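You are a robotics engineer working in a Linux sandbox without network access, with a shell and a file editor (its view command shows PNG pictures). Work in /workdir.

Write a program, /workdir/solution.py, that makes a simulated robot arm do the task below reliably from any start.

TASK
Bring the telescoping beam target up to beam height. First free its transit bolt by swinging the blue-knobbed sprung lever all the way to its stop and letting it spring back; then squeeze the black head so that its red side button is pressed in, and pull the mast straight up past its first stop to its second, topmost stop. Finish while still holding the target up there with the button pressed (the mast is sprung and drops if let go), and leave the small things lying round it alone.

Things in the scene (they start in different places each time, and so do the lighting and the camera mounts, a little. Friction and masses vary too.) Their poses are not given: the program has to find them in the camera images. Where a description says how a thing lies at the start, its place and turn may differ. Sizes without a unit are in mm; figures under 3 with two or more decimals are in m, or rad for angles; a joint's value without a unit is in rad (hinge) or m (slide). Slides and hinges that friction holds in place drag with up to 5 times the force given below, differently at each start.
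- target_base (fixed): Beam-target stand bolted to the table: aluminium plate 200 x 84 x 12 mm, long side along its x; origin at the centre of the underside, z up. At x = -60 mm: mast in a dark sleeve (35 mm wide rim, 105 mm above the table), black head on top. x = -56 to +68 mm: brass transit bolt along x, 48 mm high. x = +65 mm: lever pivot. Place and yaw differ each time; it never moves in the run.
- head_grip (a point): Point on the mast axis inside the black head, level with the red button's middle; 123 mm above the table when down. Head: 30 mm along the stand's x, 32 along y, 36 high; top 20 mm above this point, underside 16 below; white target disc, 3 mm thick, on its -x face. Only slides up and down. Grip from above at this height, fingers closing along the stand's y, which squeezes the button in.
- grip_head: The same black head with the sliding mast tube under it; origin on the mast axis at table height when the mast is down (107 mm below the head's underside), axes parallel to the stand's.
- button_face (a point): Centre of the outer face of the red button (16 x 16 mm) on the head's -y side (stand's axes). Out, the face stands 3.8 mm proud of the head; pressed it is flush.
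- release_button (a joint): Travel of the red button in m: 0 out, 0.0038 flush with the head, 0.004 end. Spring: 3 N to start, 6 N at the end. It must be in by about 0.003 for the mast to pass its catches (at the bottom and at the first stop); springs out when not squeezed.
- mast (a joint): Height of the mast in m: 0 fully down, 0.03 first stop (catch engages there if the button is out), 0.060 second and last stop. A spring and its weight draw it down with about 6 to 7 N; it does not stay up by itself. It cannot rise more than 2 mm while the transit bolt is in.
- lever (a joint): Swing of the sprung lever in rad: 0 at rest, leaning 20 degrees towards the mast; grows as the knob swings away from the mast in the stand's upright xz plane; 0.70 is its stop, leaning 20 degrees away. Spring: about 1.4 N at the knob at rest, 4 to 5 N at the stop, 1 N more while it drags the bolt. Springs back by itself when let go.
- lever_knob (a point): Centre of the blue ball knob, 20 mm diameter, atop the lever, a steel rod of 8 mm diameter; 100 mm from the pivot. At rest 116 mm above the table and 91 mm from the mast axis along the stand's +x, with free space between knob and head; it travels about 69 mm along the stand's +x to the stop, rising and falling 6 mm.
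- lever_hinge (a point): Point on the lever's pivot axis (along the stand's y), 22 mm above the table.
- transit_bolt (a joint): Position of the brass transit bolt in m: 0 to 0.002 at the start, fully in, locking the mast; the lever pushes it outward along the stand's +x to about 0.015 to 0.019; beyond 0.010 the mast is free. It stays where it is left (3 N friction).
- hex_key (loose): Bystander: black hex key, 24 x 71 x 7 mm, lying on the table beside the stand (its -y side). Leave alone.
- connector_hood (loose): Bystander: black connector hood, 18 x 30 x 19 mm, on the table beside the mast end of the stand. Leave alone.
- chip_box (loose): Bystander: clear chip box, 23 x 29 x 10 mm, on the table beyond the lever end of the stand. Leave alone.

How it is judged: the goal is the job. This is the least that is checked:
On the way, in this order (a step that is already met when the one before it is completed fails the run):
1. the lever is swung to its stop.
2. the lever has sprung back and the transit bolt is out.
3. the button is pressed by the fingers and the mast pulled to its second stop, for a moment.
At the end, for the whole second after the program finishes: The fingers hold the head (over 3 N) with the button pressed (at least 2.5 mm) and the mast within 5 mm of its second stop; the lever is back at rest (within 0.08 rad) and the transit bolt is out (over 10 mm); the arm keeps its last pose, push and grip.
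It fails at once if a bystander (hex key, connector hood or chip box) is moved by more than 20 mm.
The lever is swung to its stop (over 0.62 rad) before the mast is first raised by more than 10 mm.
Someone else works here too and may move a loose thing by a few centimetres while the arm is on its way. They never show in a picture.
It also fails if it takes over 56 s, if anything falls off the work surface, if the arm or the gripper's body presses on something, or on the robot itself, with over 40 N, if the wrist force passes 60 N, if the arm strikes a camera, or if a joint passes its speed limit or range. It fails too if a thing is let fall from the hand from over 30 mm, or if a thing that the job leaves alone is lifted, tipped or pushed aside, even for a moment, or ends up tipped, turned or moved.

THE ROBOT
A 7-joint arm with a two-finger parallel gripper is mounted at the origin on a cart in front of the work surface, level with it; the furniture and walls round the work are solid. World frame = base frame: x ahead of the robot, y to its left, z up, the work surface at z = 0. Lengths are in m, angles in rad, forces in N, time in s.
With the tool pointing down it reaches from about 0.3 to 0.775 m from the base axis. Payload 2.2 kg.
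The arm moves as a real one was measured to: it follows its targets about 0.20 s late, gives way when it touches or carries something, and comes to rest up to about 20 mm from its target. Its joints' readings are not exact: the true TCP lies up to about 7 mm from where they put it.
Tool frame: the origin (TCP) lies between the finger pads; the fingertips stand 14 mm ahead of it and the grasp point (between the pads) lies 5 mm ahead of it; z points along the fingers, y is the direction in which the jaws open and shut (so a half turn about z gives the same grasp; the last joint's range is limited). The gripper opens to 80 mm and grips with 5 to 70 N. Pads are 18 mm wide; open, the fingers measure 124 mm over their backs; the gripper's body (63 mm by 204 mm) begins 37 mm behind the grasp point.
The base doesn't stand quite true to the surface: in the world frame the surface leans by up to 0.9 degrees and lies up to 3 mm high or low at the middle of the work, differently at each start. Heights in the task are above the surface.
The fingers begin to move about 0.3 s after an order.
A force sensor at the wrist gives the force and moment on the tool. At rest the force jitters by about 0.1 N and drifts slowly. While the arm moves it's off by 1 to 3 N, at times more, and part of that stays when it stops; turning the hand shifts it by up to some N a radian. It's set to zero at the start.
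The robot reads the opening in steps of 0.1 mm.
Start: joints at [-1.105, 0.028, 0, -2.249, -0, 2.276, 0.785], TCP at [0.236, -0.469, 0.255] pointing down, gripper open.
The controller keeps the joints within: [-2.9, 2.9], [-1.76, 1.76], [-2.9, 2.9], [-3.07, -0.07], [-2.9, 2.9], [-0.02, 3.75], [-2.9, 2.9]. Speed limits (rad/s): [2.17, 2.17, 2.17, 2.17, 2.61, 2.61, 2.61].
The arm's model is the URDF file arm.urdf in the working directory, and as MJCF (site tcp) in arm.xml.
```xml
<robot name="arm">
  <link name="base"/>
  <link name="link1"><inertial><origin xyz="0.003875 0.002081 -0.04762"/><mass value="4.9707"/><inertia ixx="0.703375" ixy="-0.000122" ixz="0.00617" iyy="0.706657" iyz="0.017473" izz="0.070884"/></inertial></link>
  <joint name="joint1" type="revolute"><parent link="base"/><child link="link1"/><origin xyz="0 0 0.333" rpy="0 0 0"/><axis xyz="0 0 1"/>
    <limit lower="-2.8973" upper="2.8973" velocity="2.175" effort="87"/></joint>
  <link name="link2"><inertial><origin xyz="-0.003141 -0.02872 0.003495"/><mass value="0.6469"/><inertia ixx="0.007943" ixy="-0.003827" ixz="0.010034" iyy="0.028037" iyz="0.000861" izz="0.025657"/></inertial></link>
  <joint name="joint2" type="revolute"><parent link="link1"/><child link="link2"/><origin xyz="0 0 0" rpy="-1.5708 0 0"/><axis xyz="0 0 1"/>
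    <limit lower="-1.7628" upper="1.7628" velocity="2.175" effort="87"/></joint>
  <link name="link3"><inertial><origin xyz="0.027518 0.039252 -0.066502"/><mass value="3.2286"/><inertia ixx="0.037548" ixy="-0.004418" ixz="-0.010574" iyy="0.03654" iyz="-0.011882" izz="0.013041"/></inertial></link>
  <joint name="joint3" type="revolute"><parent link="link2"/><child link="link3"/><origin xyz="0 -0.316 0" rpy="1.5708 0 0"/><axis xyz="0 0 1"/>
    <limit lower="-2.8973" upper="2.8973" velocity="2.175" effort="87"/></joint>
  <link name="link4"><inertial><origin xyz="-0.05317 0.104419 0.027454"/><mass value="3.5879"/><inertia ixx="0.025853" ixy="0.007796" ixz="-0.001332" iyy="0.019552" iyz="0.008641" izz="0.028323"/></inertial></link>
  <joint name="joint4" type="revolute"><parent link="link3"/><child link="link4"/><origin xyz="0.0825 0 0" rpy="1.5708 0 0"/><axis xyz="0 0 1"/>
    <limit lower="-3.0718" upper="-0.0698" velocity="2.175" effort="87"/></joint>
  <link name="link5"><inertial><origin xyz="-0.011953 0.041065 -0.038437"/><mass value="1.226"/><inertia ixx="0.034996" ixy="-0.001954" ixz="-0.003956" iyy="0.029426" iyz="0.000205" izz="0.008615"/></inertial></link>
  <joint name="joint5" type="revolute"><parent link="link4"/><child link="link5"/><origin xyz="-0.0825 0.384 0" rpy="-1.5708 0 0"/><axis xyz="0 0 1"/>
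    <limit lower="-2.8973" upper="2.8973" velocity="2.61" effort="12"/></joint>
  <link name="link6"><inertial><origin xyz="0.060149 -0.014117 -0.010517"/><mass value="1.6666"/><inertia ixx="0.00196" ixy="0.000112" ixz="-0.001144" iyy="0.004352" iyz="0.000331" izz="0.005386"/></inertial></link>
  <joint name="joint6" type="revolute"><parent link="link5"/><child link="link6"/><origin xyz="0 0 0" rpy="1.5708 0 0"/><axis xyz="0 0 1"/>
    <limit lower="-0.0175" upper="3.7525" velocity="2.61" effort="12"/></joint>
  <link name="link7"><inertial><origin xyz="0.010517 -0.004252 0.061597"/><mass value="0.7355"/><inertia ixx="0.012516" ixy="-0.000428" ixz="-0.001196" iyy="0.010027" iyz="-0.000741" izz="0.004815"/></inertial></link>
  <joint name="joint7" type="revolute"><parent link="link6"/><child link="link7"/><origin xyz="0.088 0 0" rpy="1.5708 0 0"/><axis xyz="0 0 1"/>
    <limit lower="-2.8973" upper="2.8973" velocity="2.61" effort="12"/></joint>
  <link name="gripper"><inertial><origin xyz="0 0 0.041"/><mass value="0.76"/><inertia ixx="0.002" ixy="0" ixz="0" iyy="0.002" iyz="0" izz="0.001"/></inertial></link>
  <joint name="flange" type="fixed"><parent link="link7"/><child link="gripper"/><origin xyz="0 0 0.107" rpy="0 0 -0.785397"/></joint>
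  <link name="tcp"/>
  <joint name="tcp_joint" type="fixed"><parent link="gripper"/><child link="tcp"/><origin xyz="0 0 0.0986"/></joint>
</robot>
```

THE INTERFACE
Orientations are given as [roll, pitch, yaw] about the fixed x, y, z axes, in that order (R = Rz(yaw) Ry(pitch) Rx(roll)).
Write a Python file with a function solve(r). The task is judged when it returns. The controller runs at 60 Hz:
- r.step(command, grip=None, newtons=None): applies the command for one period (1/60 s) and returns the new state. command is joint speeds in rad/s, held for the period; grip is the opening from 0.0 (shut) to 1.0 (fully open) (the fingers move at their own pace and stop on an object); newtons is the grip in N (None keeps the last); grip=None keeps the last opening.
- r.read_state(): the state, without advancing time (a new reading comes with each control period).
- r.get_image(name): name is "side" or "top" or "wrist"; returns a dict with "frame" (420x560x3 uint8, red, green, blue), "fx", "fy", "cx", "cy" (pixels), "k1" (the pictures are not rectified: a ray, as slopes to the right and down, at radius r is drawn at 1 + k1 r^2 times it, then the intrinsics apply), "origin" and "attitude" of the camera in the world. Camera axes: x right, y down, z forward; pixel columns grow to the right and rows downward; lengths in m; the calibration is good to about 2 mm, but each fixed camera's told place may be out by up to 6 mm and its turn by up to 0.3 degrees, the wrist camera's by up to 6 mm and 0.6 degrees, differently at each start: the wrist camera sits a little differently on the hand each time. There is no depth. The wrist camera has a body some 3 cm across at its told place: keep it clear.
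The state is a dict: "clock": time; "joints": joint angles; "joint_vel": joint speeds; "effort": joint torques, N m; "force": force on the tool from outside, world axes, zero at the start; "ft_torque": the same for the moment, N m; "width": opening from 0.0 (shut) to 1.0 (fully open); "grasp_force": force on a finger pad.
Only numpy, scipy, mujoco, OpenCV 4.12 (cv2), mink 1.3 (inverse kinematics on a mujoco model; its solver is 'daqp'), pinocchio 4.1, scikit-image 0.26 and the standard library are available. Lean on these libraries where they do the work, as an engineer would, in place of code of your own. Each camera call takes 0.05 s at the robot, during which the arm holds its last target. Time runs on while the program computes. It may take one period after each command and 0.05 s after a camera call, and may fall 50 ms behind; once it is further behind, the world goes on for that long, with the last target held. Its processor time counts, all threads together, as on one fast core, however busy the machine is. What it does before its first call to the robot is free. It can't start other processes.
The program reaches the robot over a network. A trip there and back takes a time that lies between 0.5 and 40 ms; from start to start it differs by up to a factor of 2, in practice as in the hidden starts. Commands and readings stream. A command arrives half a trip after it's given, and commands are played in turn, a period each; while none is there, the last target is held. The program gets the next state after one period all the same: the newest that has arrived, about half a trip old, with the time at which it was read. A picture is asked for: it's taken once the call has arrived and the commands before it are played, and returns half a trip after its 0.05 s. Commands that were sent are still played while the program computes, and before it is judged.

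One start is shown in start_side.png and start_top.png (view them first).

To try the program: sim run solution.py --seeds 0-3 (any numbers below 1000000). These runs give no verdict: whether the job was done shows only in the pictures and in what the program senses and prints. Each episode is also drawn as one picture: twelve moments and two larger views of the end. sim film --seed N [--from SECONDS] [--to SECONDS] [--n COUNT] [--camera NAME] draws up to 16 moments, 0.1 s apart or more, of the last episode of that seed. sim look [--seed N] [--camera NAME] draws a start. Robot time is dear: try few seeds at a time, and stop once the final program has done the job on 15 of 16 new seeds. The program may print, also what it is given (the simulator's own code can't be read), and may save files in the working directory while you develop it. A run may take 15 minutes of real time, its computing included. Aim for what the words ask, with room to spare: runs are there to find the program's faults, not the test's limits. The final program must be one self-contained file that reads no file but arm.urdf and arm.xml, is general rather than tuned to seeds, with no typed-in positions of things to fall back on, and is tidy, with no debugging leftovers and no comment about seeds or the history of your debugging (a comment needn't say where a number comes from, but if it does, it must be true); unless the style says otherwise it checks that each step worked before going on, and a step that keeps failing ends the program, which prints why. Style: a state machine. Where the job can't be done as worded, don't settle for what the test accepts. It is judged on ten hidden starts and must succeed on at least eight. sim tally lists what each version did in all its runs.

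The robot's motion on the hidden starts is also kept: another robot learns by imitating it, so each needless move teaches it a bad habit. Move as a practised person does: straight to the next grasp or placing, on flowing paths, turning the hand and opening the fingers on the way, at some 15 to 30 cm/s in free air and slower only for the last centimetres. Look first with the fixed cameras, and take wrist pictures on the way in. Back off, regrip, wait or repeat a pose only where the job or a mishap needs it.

View /workdir/start_side.png

View /workdir/start_top.png

```bash
cd /workdir; ls -la; cat arm.xml; sim --help; nproc
```

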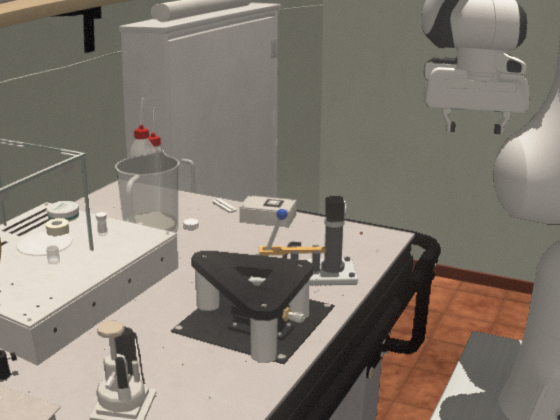

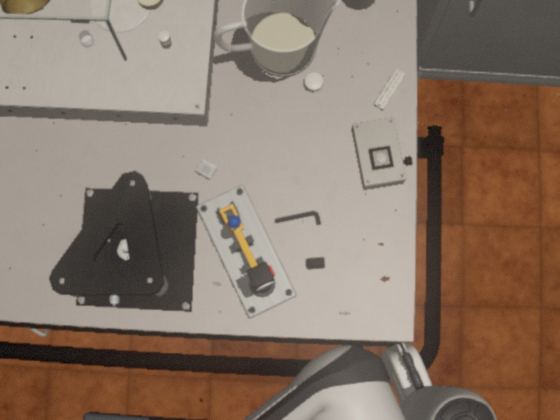

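```text
total 696
drwxr-xr-x  3 agent agent   4096 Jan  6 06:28 .
drwxr-xr-x 23 root  root    4096 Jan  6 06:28 ..
-rw-r--r--  1 agent agent   3571 Jan  1  1970 arm.urdf
-rw-r--r--  1 agent agent   2541 Jan  1  1970 arm.xml
drwxr-xr-x  2 agent agent   4096 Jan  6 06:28 pics
-rw-r--r--  1 agent agent 351899 Jan  1  1970 start_side.png
-rw-r--r--  1 agent agent 337880 Jan  1  1970 start_top.png
<mujoco model="arm">
  <compiler angle="radian" eulerseq="XYZ"/>
  <worldbody>
    <body name="link1" pos="0 0 0.333" euler="0 0 0">
      <joint name="joint1" axis="0 0 1" range="-2.8973 2.8973" armature="0.159"/>
      <inertial pos="0.003875 0.002081 -0.04762" mass="4.9707" fullinertia="0.703375 0.706657 0.070884 -0.000122 0.00617 0.017473"/>
      <body name="link2" pos="0 0 0" euler="-1.5708 0 0">
        <joint name="joint2" axis="0 0 1" range="-1.7628 1.7628" armature="0.119"/>
        <inertial pos="-0.003141 -0.02872 0.003495" mass="0.6469" fullinertia="0.007943 0.028037 0.025657 -0.003827 0.010034 0.000861"/>
        <body name="link3" pos="0 -0.316 0" euler="1.5708 0 0">
          <joint name="joint3" axis="0 0 1" range="-2.8973 2.8973" armature="0.101"/>
          <inertial pos="0.027518 0.039252 -0.066502" mass="3.2286" fullinertia="0.037548 0.03654 0.013041 -0.004418 -0.010574 -0.011882"/>
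          <body name="link4" pos="0.0825 0 0" euler="1.5708 0 0">
            <joint name="joint4" axis="0 0 1" range="-3.0718 -0.0698" armature="0.0946"/>
            <inertial pos="-0.05317 0.104419 0.027454" mass="3.5879" fullinertia="0.025853 0.019552 0.028323 0.007796 -0.001332 0.008641"/>
            <body name="link5" pos="-0.0825 0.384 0" euler="-1.5708 0 0">
              <joint name="joint5" axis="0 0 1" range="-2.8973 2.8973" armature="0.0529"/>
              <inertial pos="-0.011953 0.041065 -0.038437" mass="1.226" fullinertia="0.034996 0.029426 0.008615 -0.001954 -0.003956 0.000205"/>
              <body name="link6" pos="0 0 0" euler="1.5708 0 0">
                <joint name="joint6" axis="0 0 1" range="-0.0175 3.7525" armature="0.0323"/>
                <inertial pos="0.060149 -0.014117 -0.010517" mass="1.6666" fullinertia="0.00196 0.004352 0.005386 0.000112 -0.001144 0.000331"/>
                <body name="link7" pos="0.088 0 0" euler="1.5708 0 0">
                  <joint name="joint7" axis="0 0 1" range="-2.8973 2.8973" armature="0.027"/>
                  <inertial pos="0.010517 -0.004252 0.061597" mass="0.7355" fullinertia="0.012516 0.010027 0.004815 -0.000428 -0.001196 -0.000741"/>
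                  <body name="gripper" pos="0 0 0.107" euler="0 0 -0.785397">
                    <inertial pos="0 0 0.041" mass="0.76" diaginertia="0.002 0.002 0.001"/>
                    <site name="tcp" pos="0 0 0.0986"/>
                  </body>
                </body>
              </body>
            </body>
          </body>
        </body>
      </body>
    </body>
  </worldbody>
</mujoco>usage: sim [-h] {run,look,film,tally} ...

positional arguments:
  {run,look,film,tally}

options:
  -h, --help            show this help message and exit
4
```

```bash
cd /workdir; for c in run look film tally; do sim $c --help; done; for s in 1 2 3 4 5 6; do sim look --seed $s; done; ls pics; python3 -V
```

```text
usage: sim run [-h] [--seeds SEEDS] [--film] program

positional arguments:
  program

options:
  -h, --help     show this help message and exit
  --seeds SEEDS
  --film
usage: sim look [-h] [--seed SEED] [--camera CAMERA]

options:
  -h, --help       show this help message and exit
  --seed SEED
  --camera CAMERA
usage: sim film [-h] [--seed SEED] [--from START] [--to STOP] [--n N]
                [--camera CAMERA]

options:
  -h, --help       show this help message and exit
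  --seed SEED
  --from START
  --to STOP
  --n N
  --camera CAMERA
usage: sim tally [-h] [program]

positional arguments:
  program

options:
  -h, --help  show this help message and exit
picture: /workdir/pics/look_1.png
picture: /workdir/pics/look_2.png
picture: /workdir/pics/look_3.png
picture: /workdir/pics/look_4.png
picture: /workdir/pics/look_5.png
picture: /workdir/pics/look_6.png
look_1.png
look_2.png
look_3.png
look_4.png
look_5.png
look_6.png
Python 3.13.15
```

View /workdir/pics/look_1.png

View /workdir/pics/look_2.png

```bash
cd /workdir; python3 -c "
import cv2
for i in range(1,7): print(cv2.imread(f'pics/look_{i}.png').shape)"
```

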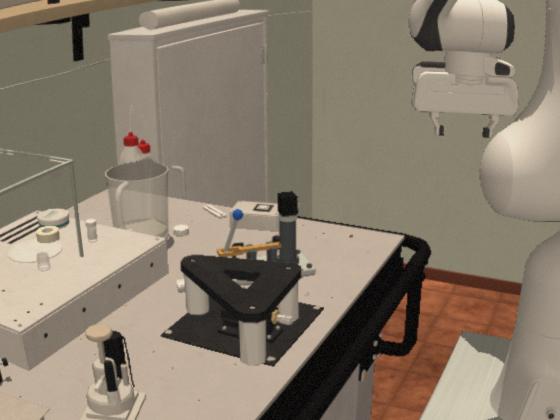

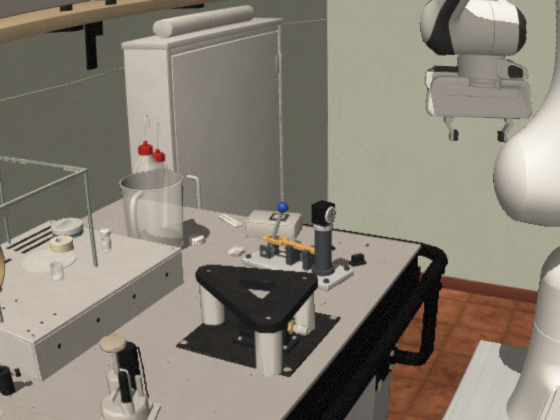

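```text
(420, 560, 3)
(420, 560, 3)
(420, 560, 3)
(420, 560, 3)
(420, 560, 3)
(420, 560, 3)
```

```bash
cd /workdir; mkdir -p dev; for s in $(seq 1 12); do sim look --seed $s --camera top; ls -t pics | head -1; cp pics/$(ls -t pics | head -1) dev/top_$s.png;  done >/dev/null; sim look --seed 1 --camera wrist; ls pics; python3 -c "
import cv2,numpy as np
I=[cv2.imread(f'dev/top_{i}.png') for i in range(1,13)]
cv2.imwrite('dev/m.png',np.vstack([np.hstack(I[i*4:i*4+4]) for i in range(3)]))"
```

View /workdir/dev/m.png

```text
picture: /workdir/pics/look_19.png
look_1.png
look_10.png
look_11.png
look_12.png
look_13.png
look_14.png
look_15.png
look_16.png
look_17.png
look_18.png
look_19.png
look_2.png
look_3.png
look_4.png
look_5.png
look_6.png
look_7.png
look_8.png
look_9.png
```

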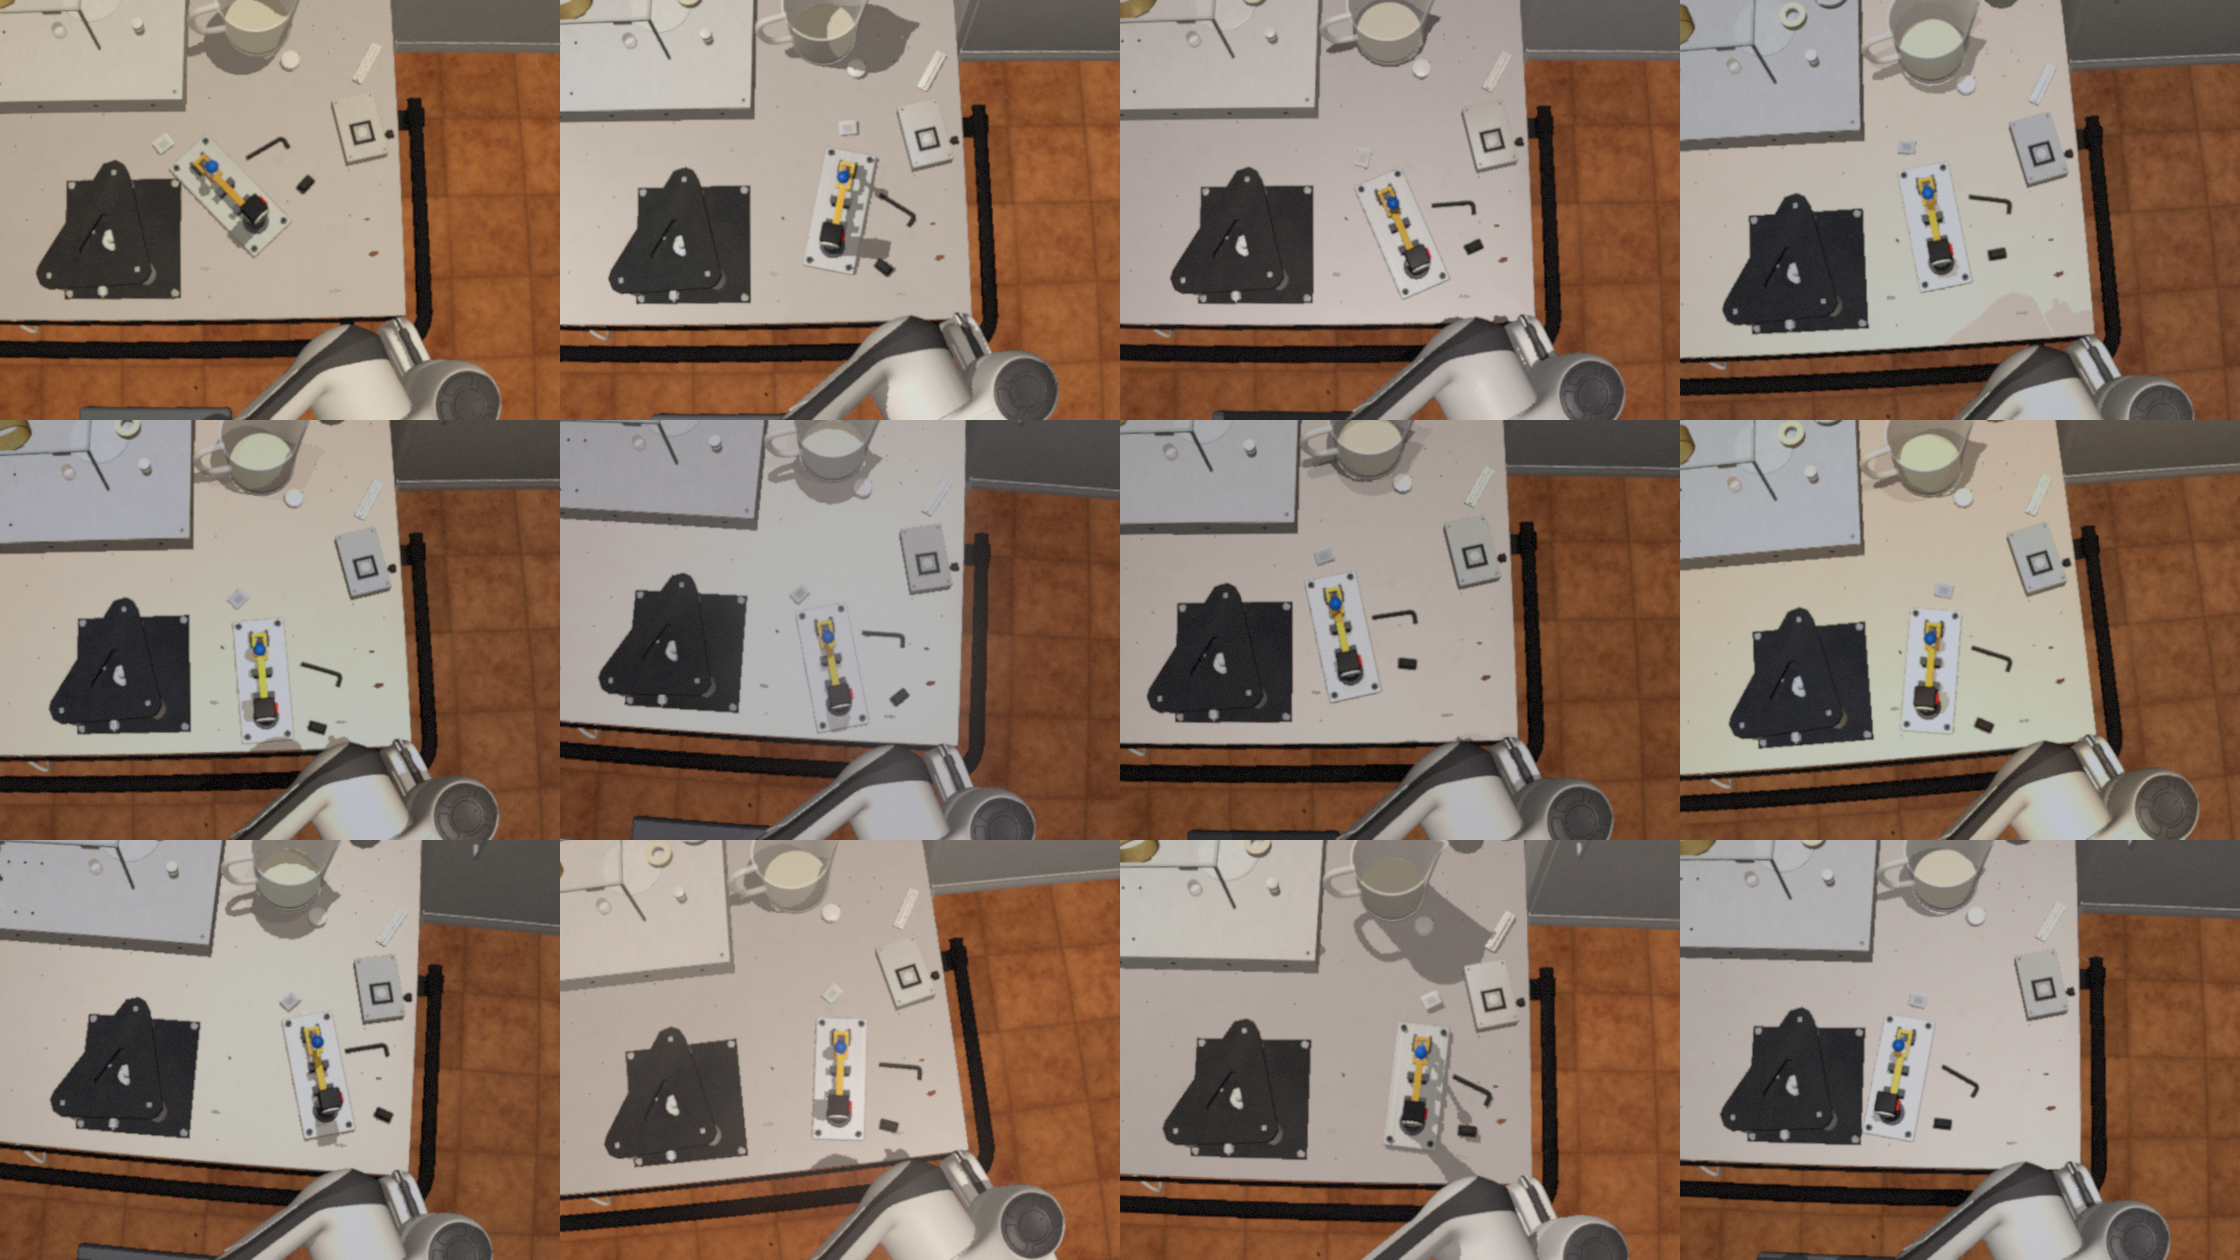

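```bash
cd /workdir; cat > dev/cap.py <<'E'
import pickle, numpy as np, time
def solve(r):
    d={n:r.get_image(n) for n in ("top","side","wrist")}
    d['state']=r.read_state()
    for n in ("top","side","wrist"): print(n,{k:v for k,v in d[n].items() if k!='frame'})
    print(d['state'])
    pickle.dump(d,open(f'/workdir/dev/cap_{int(time.time()*1000)}.pkl','wb'))
E
sim run dev/cap.py --seeds 1-2; ls dev
```

View /workdir/pics/look_19.png

```text
seed 1: ran (1.52 s)
  peaks (forces smoothed over 0.04 s; joint_speed as a share of its limit): {'wrist_N': 0.06, 'joint_speed': 0.0}
  printed:
    top {'fx': 877.0920602039852, 'fy': 877.0920602039852, 'cx': 278.89393699621144, 'cy': 190.85019540984896, 'k1': -0.28797831624926296, 'origin': array([ 0.29648225, -0.27650894,  1.38120683]), 'attitude': array([-2.96447705, -0.00426144, -1.58973041])}
    side {'fx': 728.0569242583016, 'fy': 728.0569242583016, 'cx': 278.9098362965413, 'cy': 211.2950834742523, 'k1': -0.3999693196276276, 'origin': array([0.00133662, 0.8308765 , 0.57797145]), 'attitude': array([-1.94345913, -0.00448455, -2.69964287])}
    wrist {'fx': 448.4566784938588, 'fy': 448.4566784938588, 'cx': 281.94826852948154, 'cy': 206.91202604593838, 'k1': -0.035708025560429596, 'origin': array([ 0.25857069, -0.54585497,  0.32766548]), 'attitude': array([ 2.75404837e+00, -1.83838943e-03, -2.67637006e+00])}
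    {'clock': 0.2083, 'joints': array([-1.10509825e+00,  3.53618586e-02,  1.00136021e-04, -2.25009002e+00,
           -1.65969003e-06,  2.27584053e+00,  7.85397203e-01]), 'joint_vel': array([-1.71906477e-03,  7.22163937e-04, -5.51122853e-04, -8.44834245e-04,
           -1.34059636e-03,  1.22826557e-03, -9.31486020e-05]), 'effort': array([ 3.37825975e-01, -3.05376341e+01,  3.69590621e-01,  2.18230865e+01,
            4.70228164e-01,  2.59305641e+00,  2.23431744e-02]), 'force': array([-0.09555878, -0.05192404, -0.04961761]), 'ft_torque': array([-0.00354611, -0.00640992, -0.00251629]), 'grasp_force': 0.0, 'width': 0.999726708074534}
seed 2: ran (1.51 s)
  peaks (forces smoothed over 0.04 s; joint_speed as a share of its limit): {'wrist_N': 0.07, 'joint_speed': 0.0}
  printed:
    top {'fx': 877.0920602039852, 'fy': 877.0920602039852, 'cx': 278.89393699621144, 'cy': 190.85019540984896, 'k1': -0.28797831624926296, 'origin': array([ 0.26190697, -0.29980226,  1.40556027]), 'attitude': array([-2.93065279,  0.01837011, -1.59530389])}
    side {'fx': 728.0569242583016, 'fy': 728.0569242583016, 'cx': 278.9098362965413, 'cy': 211.2950834742523, 'k1': -0.3999693196276276, 'origin': array([-0.00223934,  0.81940013,  0.5767477 ]), 'attitude': array([-1.93678984,  0.03136665, -2.67650581])}
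    wrist {'fx': 448.4566784938588, 'fy': 448.4566784938588, 'cx': 281.94826852948154, 'cy': 206.91202604593838, 'k1': -0.035708025560429596, 'origin': array([ 0.25856898, -0.54585967,  0.32766157]), 'attitude': array([ 2.75404236e+00, -1.83810570e-03, -2.67636192e+00])}
    {'clock': 0.2, 'joints': array([-1.10509980e+00,  3.53702443e-02,  1.10710597e-04, -2.25009105e+00,
            1.73002804e-06,  2.27584051e+00,  7.85402014e-01]), 'joint_vel': array([ 1.15706182e-03, -8.60843935e-06,  2.24941262e-05,  1.23150710e-04,
           -1.43574277e-04,  1.23555858e-03, -1.89227752e-03]), 'effort': array([-2.07329395e-01, -3.04698222e+01, -1.69411066e-01,  2.18668815e+01,
            4.72425492e-01,  2.61033412e+00,  1.53997343e-02]), 'force': array([-0.06988813, -0.15931357, -0.25904311]), 'ft_torque': array([ 0.00370637, -0.00442376, -0.00402849]), 'grasp_force': 0.0, 'width': 0.999726708074534}
2 run
cap.py
cap_1799217068418.pkl
cap_1799217069511.pkl
m.png
top_1.png
top_10.png
top_11.png
top_12.png
top_2.png
top_3.png
top_4.png
top_5.png
top_6.png
top_7.png
top_8.png
top_9.png
```

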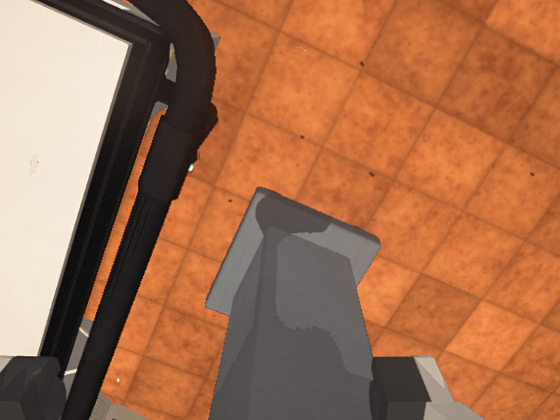

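```bash
cd /workdir; cat > dev/a.py <<'E'
import pickle,glob,numpy as np,mujoco,cv2
from scipy.spatial.transform import Rotation as Ro
np.set_printoptions(precision=4,suppress=True)
m=mujoco.MjModel.from_xml_path('arm.xml');d=mujoco.MjData(m)
out=[]
for f in sorted(glob.glob('dev/cap_*.pkl')):
    D=pickle.load(open(f,'rb'))
    d.qpos[:]=D['state']['joints'];mujoco.mj_kinematics(m,d)
    p=d.site_xpos[0];R=d.site_xmat[0].reshape(3,3)
    w=D['wrist'];Rc=Ro.from_euler('xyz',w['attitude']).as_matrix()
    print(p,R,R.T@(w['origin']-p),R.T@Rc,sep='\n')
    for n,z in(('top',.116),('side',.116)):
        c=D[n];im=c['frame'].astype(int)
        mk=(im[...,2]-np.maximum(im[...,0],im[...,1])>35)
        v,u=np.nonzero(mk);u0,v0=u.mean(),v.mean();print(n,len(u),u0,v0)
        x=np.array([(u0-c['cx'])/c['fx'],(v0-c['cy'])/c['fy']]);y=x.copy()
        for _ in range(20):y=x/(1+c['k1']*y@y)
        ray=Ro.from_euler('xyz',c['attitude']).as_matrix()@np.r_[y,1]
        print(c['origin']+ray*(z-c['origin'][2])/ray[2])
        out.append(cv2.resize(c['frame'][int(v0)-40:int(v0)+110,int(u0)-60:int(u0)+90,::-1],None,fx=5,fy=5,interpolation=cv2.INTER_CUBIC))
cv2.imwrite('dev/m.png',np.vstack([np.hstack(out[:2]),np.hstack(out[2:])]))
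E
python3 dev/a.py
```

View /workdir/dev/m.png

```text
[ 0.2352 -0.4679  0.2501]
[[ 0.4491 -0.8935 -0.0043]
 [-0.8934 -0.4491  0.0086]
 [-0.0096 -0.     -1.    ]]
[ 0.0793  0.0142 -0.0783]
[[-0.0006 -0.9294 -0.369 ]
 [ 1.     -0.0012  0.0015]
 [-0.0018 -0.369   0.9294]]
top 108 282.55555555555554 176.30555555555554
[ 0.5609 -0.289   0.116 ]
side 78 282.0 206.5
[ 0.5558 -0.2728  0.116 ]
[ 0.2352 -0.4679  0.2501]
[[ 0.4491 -0.8935 -0.0043]
 [-0.8934 -0.4491  0.0086]
 [-0.0096 -0.     -1.    ]]
[ 0.0793  0.0141 -0.0783]
[[-0.0006 -0.9294 -0.369 ]
 [ 1.     -0.0012  0.0015]
 [-0.0018 -0.369   0.9294]]
top 112 211.49107142857142 165.92857142857142
[ 0.562  -0.1875  0.116 ]
side 76 237.27631578947367 213.73684210526315
[ 0.5647 -0.1962  0.116 ]
```

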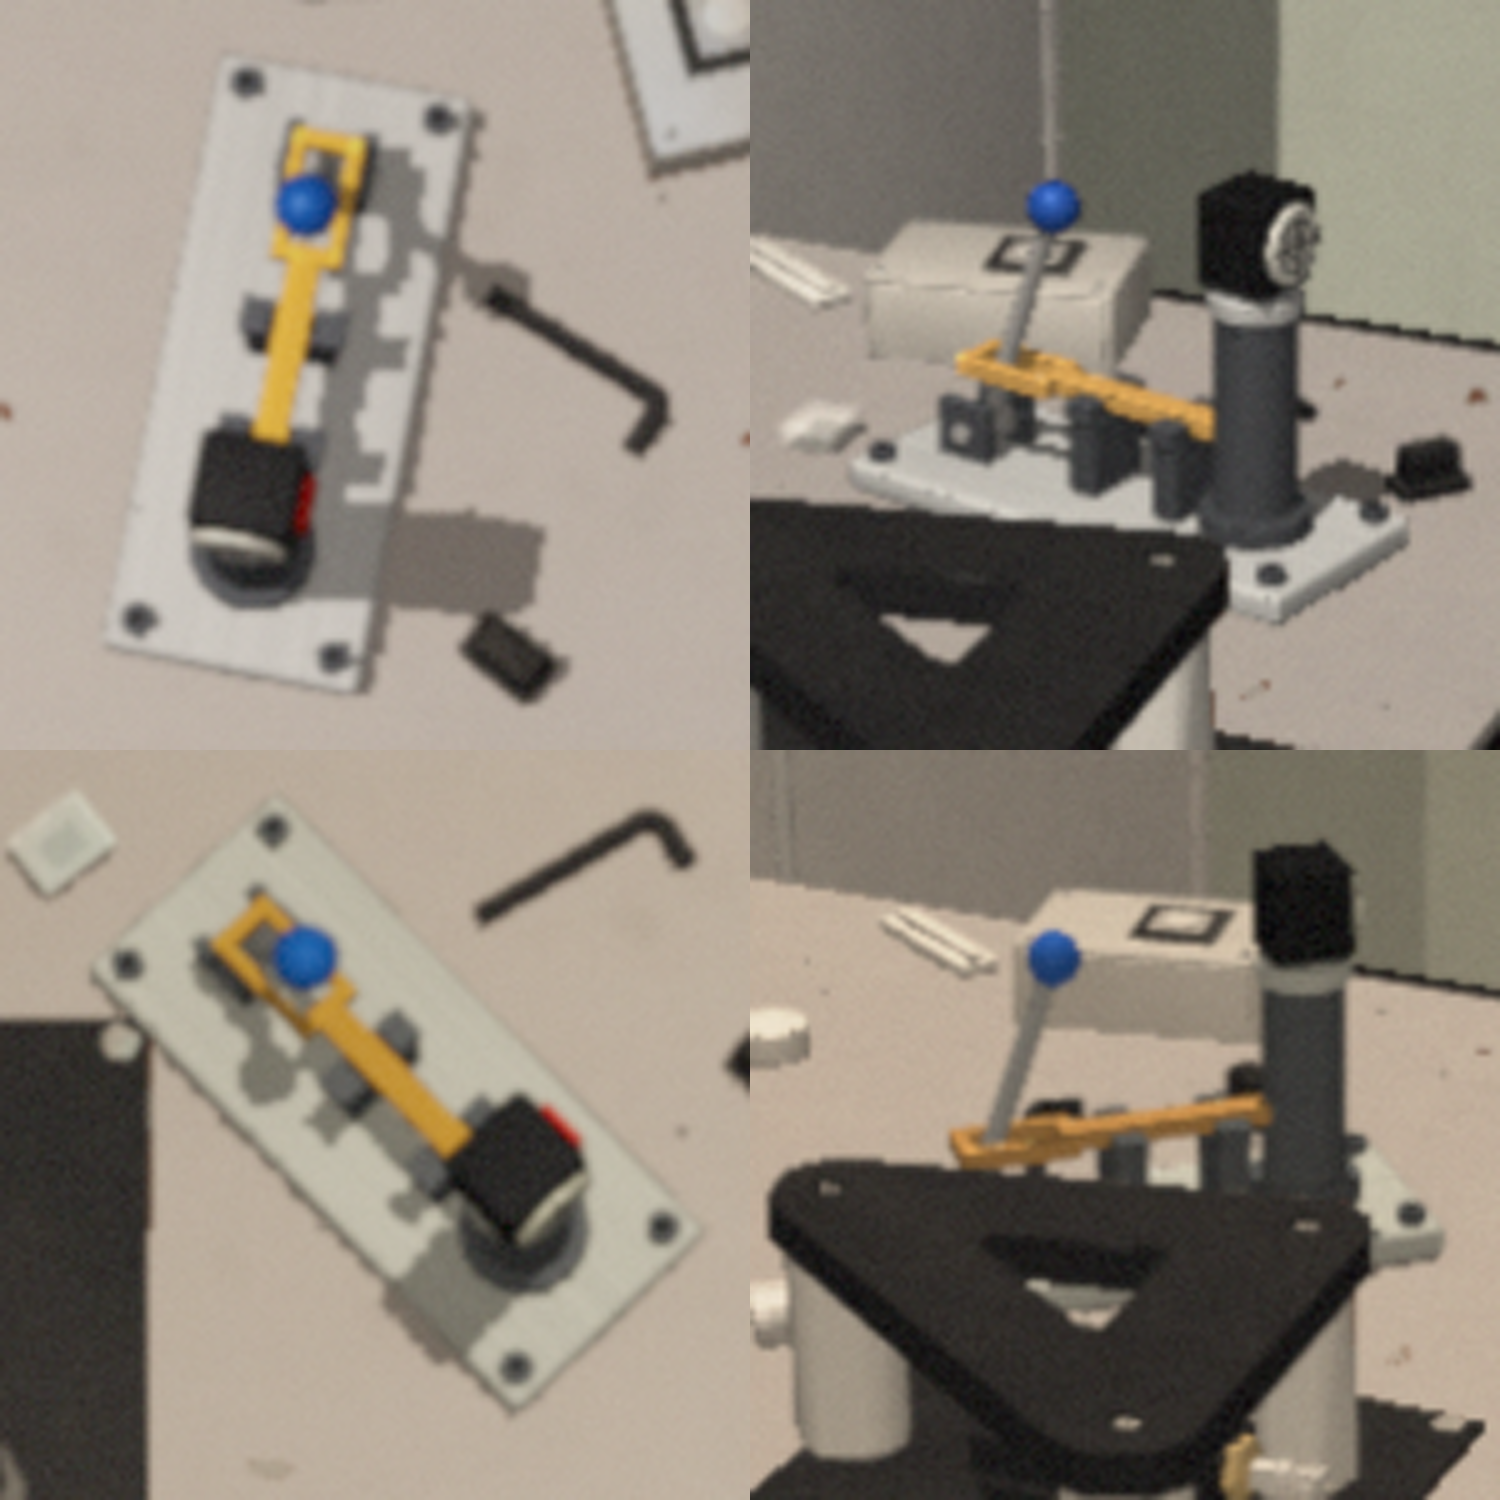

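```bash
cd /workdir; cat > dev/c.py <<'E'
import pickle,glob,numpy as np,mujoco,cv2
from scipy.spatial.transform import Rotation as Ro
np.set_printoptions(precision=4,suppress=True,linewidth=170)
def ray(c,u,v):
    x=np.array([(u-c['cx'])/c['fx'],(v-c['cy'])/c['fy']]);y=x.copy()
    for _ in range(20):y=x/(1+c['k1']*y@y)
    return Ro.from_euler('xyz',c['attitude']).as_matrix()@np.r_[y,1]
def hit(c,u,v,z):
    r=ray(c,u,v);return c['origin']+r*(z-c['origin'][2])/r[2]
_m=mujoco.MjModel.from_xml_path('/workdir/arm.xml');_d=mujoco.MjData(_m)
def fk(q):
    _d.qpos[:]=q;mujoco.mj_kinematics(_m,_d);return _d.site_xpos[0].copy(),_d.site_xmat[0].reshape(3,3).copy()
E
cat > dev/a.py <<'E'
from c import *
D=pickle.load(open(sorted(glob.glob('dev/cap_*.pkl'))[1],'rb'))
print('jug base',hit(D['top'],256,30,0),hit(D['top'],256,58,0),hit(D['side'],142,240,0))
b=hit(D['top'],256,30,0)
for z in(.1,.12,.14,.16):print(z,hit(D['side'],138,172,z))
print('tripod');
for z in(.06,.08,.1):print(hit(D['top'],148,272,z),hit(D['side'],291,267,z))
print('box',hit(D['top'],184,100,.06),hit(D['side'],166,237,.06))
for p in[(272,830),(127,965),(660,1228),(516,1367)]:
    print(hit(D['top'],211-60+(p[0]+.5)/5-.5,165-40+(p[1]-750+.5)/5-.5,.014))
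cv2.imwrite('dev/m.png',np.vstack([cv2.resize(pickle.load(open(f,'rb'))['wrist']['frame'][320:,:,::-1],None,fx=3,fy=3,interpolation=cv2.INTER_CUBIC) for f in sorted(glob.glob('dev/cap_*.pkl'))]))
E
python3 dev/a.py
cat > dev/log.py <<'E'


# ---- development logger ----
import pickle as _pk, time as _tm
class _Log:
    def __init__(s,r): s.r=r; s.rows=[]; s.imgs=[]
    def step(s,c,grip=None,newtons=None):
        st=s.r.step(c,grip=grip,newtons=newtons); s.rows.append(dict(st,cmd=np.array(c),grip=grip)); return st
    def read_state(s): return s.r.read_state()
    def get_image(s,n):
        a=s.r.read_state(); im=s.r.get_image(n); s.imgs.append(dict(im,name=n,before=a,after=s.r.read_state(),row=len(s.rows))); return im
_solve=solve
def solve(r):
    L=_Log(r)
    try: _solve(L)
    finally:
        k=L.imgs[0]['origin']
        f='/workdir/dev/logs/%s_%04d%04d.pkl'%(_TAG,abs(k[0])*1e4,abs(k[1])*1e4)
        _pk.dump(dict(rows=L.rows,imgs=L.imgs),open(f,'wb')); print(f)
E
mkdir -p dev/logs
cat > dev/e1.py <<'E'
import numpy as np, mujoco, cv2
from scipy.spatial.transform import Rotation as Ro
m=mujoco.MjModel.from_xml_path('arm.xml');d=mujoco.MjData(m)
def fk(q):
    d.qpos[:]=q;mujoco.mj_kinematics(m,d);mujoco.mj_comPos(m,d);J=np.zeros((6,7));mujoco.mj_jacSite(m,d,J[:3],J[3:],0)
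    return d.site_xpos[0].copy(),d.site_xmat[0].reshape(3,3).copy(),J
def hit(c,u,v,z):
    x=np.array([(u-c['cx'])/c['fx'],(v-c['cy'])/c['fy']]);y=x.copy()
    for _ in range(20):y=x/(1+c['k1']*y@y)
    r=Ro.from_euler('xyz',c['attitude']).as_matrix()@np.r_[y,1];return c['origin']+r*(z-c['origin'][2])/r[2]
def solve(r):
    c=r.get_image('top');r.get_image('side');r.get_image('wrist')
    im=c['frame'].astype(int);v,u=np.nonzero(im[...,2]-np.maximum(im[...,0],im[...,1])>35);k=hit(c,u.mean(),v.mean(),.116)
    h=cv2.cvtColor(c['frame'],cv2.COLOR_RGB2HSV);V,U=np.nonzero((h[...,0]>16)&(h[...,0]<36)&(h[...,1]>130)&(h[...,2]>120))
    P=np.array([hit(c,a,b,.05) for a,b in zip(U,V) if np.hypot(a-u.mean(),b-v.mean())<70])[:,:2]
    e=np.linalg.eigh(np.cov(P.T))[1][:,1];e*=np.sign(e[0]);yaw=np.arctan2(e[1],e[0]);e=np.r_[e,0];print(k,yaw)
    q=np.array([-1.105,0.028,0,-2.249,0,2.276,0.785]);S={'q':q,'p':fk(q)[0],'y':-1.105}
    def go(p,y,T,grip=None,pics=()):
        n=int(T*60);p0,y0=S['p'],S['y']
        for i in range(1,n+1):
            s=i/n;s=s**3*(10-15*s+6*s*s);pp=p0+s*(p-p0);R=Ro.from_euler('xyz',[np.pi,0,y0+s*(y-y0)]).as_matrix()
            a,Ra,J=fk(S['q']);dq=np.linalg.pinv(J)@np.r_[pp-a,Ro.from_matrix(R@Ra.T).as_rotvec()]
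            S['q']=S['q']+dq;r.step(dq*60,grip=grip)
            if i in pics:r.get_image('wrist')
        S['p'],S['y']=p,y
    z=np.array([0,0,1.])
    A=k-.035*e+.13*z
    go(A,yaw,2.,pics=(80,100));go(A,yaw,1.);r.get_image('wrist')
    B=k-.035*e+.06*z
    go(B,yaw,.8,pics=(24,));go(B,yaw,1.,grip=0.,pics=(30,));go(B,yaw,.5);r.get_image('wrist')
    C=k-.035*e+.03*z
    go(C,yaw,.6);go(C,yaw,.6);r.get_image('wrist');go(C,yaw,1.5,grip=1.);r.get_image('wrist')
E
(cat dev/e1.py; echo "_TAG='e1'"; cat dev/log.py) > dev/run.py; sim run dev/run.py --seeds 1-2
```

View /workdir/dev/m.png

```text
jug base [ 0.8173 -0.254   0.    ] [ 0.7677 -0.2534  0.    ] [ 0.8104 -0.2436  0.    ]
0.1 [ 0.89   -0.3514  0.1   ]
0.12 [ 0.8528 -0.302   0.12  ]
0.14 [ 0.8156 -0.2525  0.14  ]
0.16 [ 0.7785 -0.203   0.16  ]
tripod
[ 0.4113 -0.0856  0.06  ] [ 0.441 -0.15   0.06 ]
[ 0.4096 -0.0885  0.08  ] [ 0.424  -0.1121  0.08  ]
[ 0.4078 -0.0914  0.1   ] [ 0.407  -0.0742  0.1   ]
box [ 0.6803 -0.1405  0.06  ] [ 0.6947 -0.1632  0.06  ]
[ 0.6251 -0.17    0.014 ]
[ 0.5817 -0.1234  0.014 ]
[ 0.494  -0.2919  0.014 ]
[ 0.4508 -0.2459  0.014 ]
seed 1: ran (10.19 s, 0.05 s of it while the program computed)
  peaks (forces smoothed over 0.04 s; joint_speed as a share of its limit): {'wrist_N': 2.21, 'joint_speed': 0.38}
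  printed:
    [ 0.56195428 -0.18746937  0.116     ] 0.7804419426892986
    /workdir/dev/logs/e1_29642765.pkl
seed 2: ran (10.13 s, 0.07 s of it while the program computed)
  peaks (forces smoothed over 0.04 s; joint_speed as a share of its limit): {'wrist_N': 1.7, 'joint_speed': 0.14}
  printed:
    [ 0.56086325 -0.28896005  0.116     ] -0.24616313104186519
    /workdir/dev/logs/e1_26192998.pkl
seed 1 drawn, picture: /workdir/pics/film_4_1.png
seed 2 drawn, picture: /workdir/pics/film_4_2.png
2 run
```

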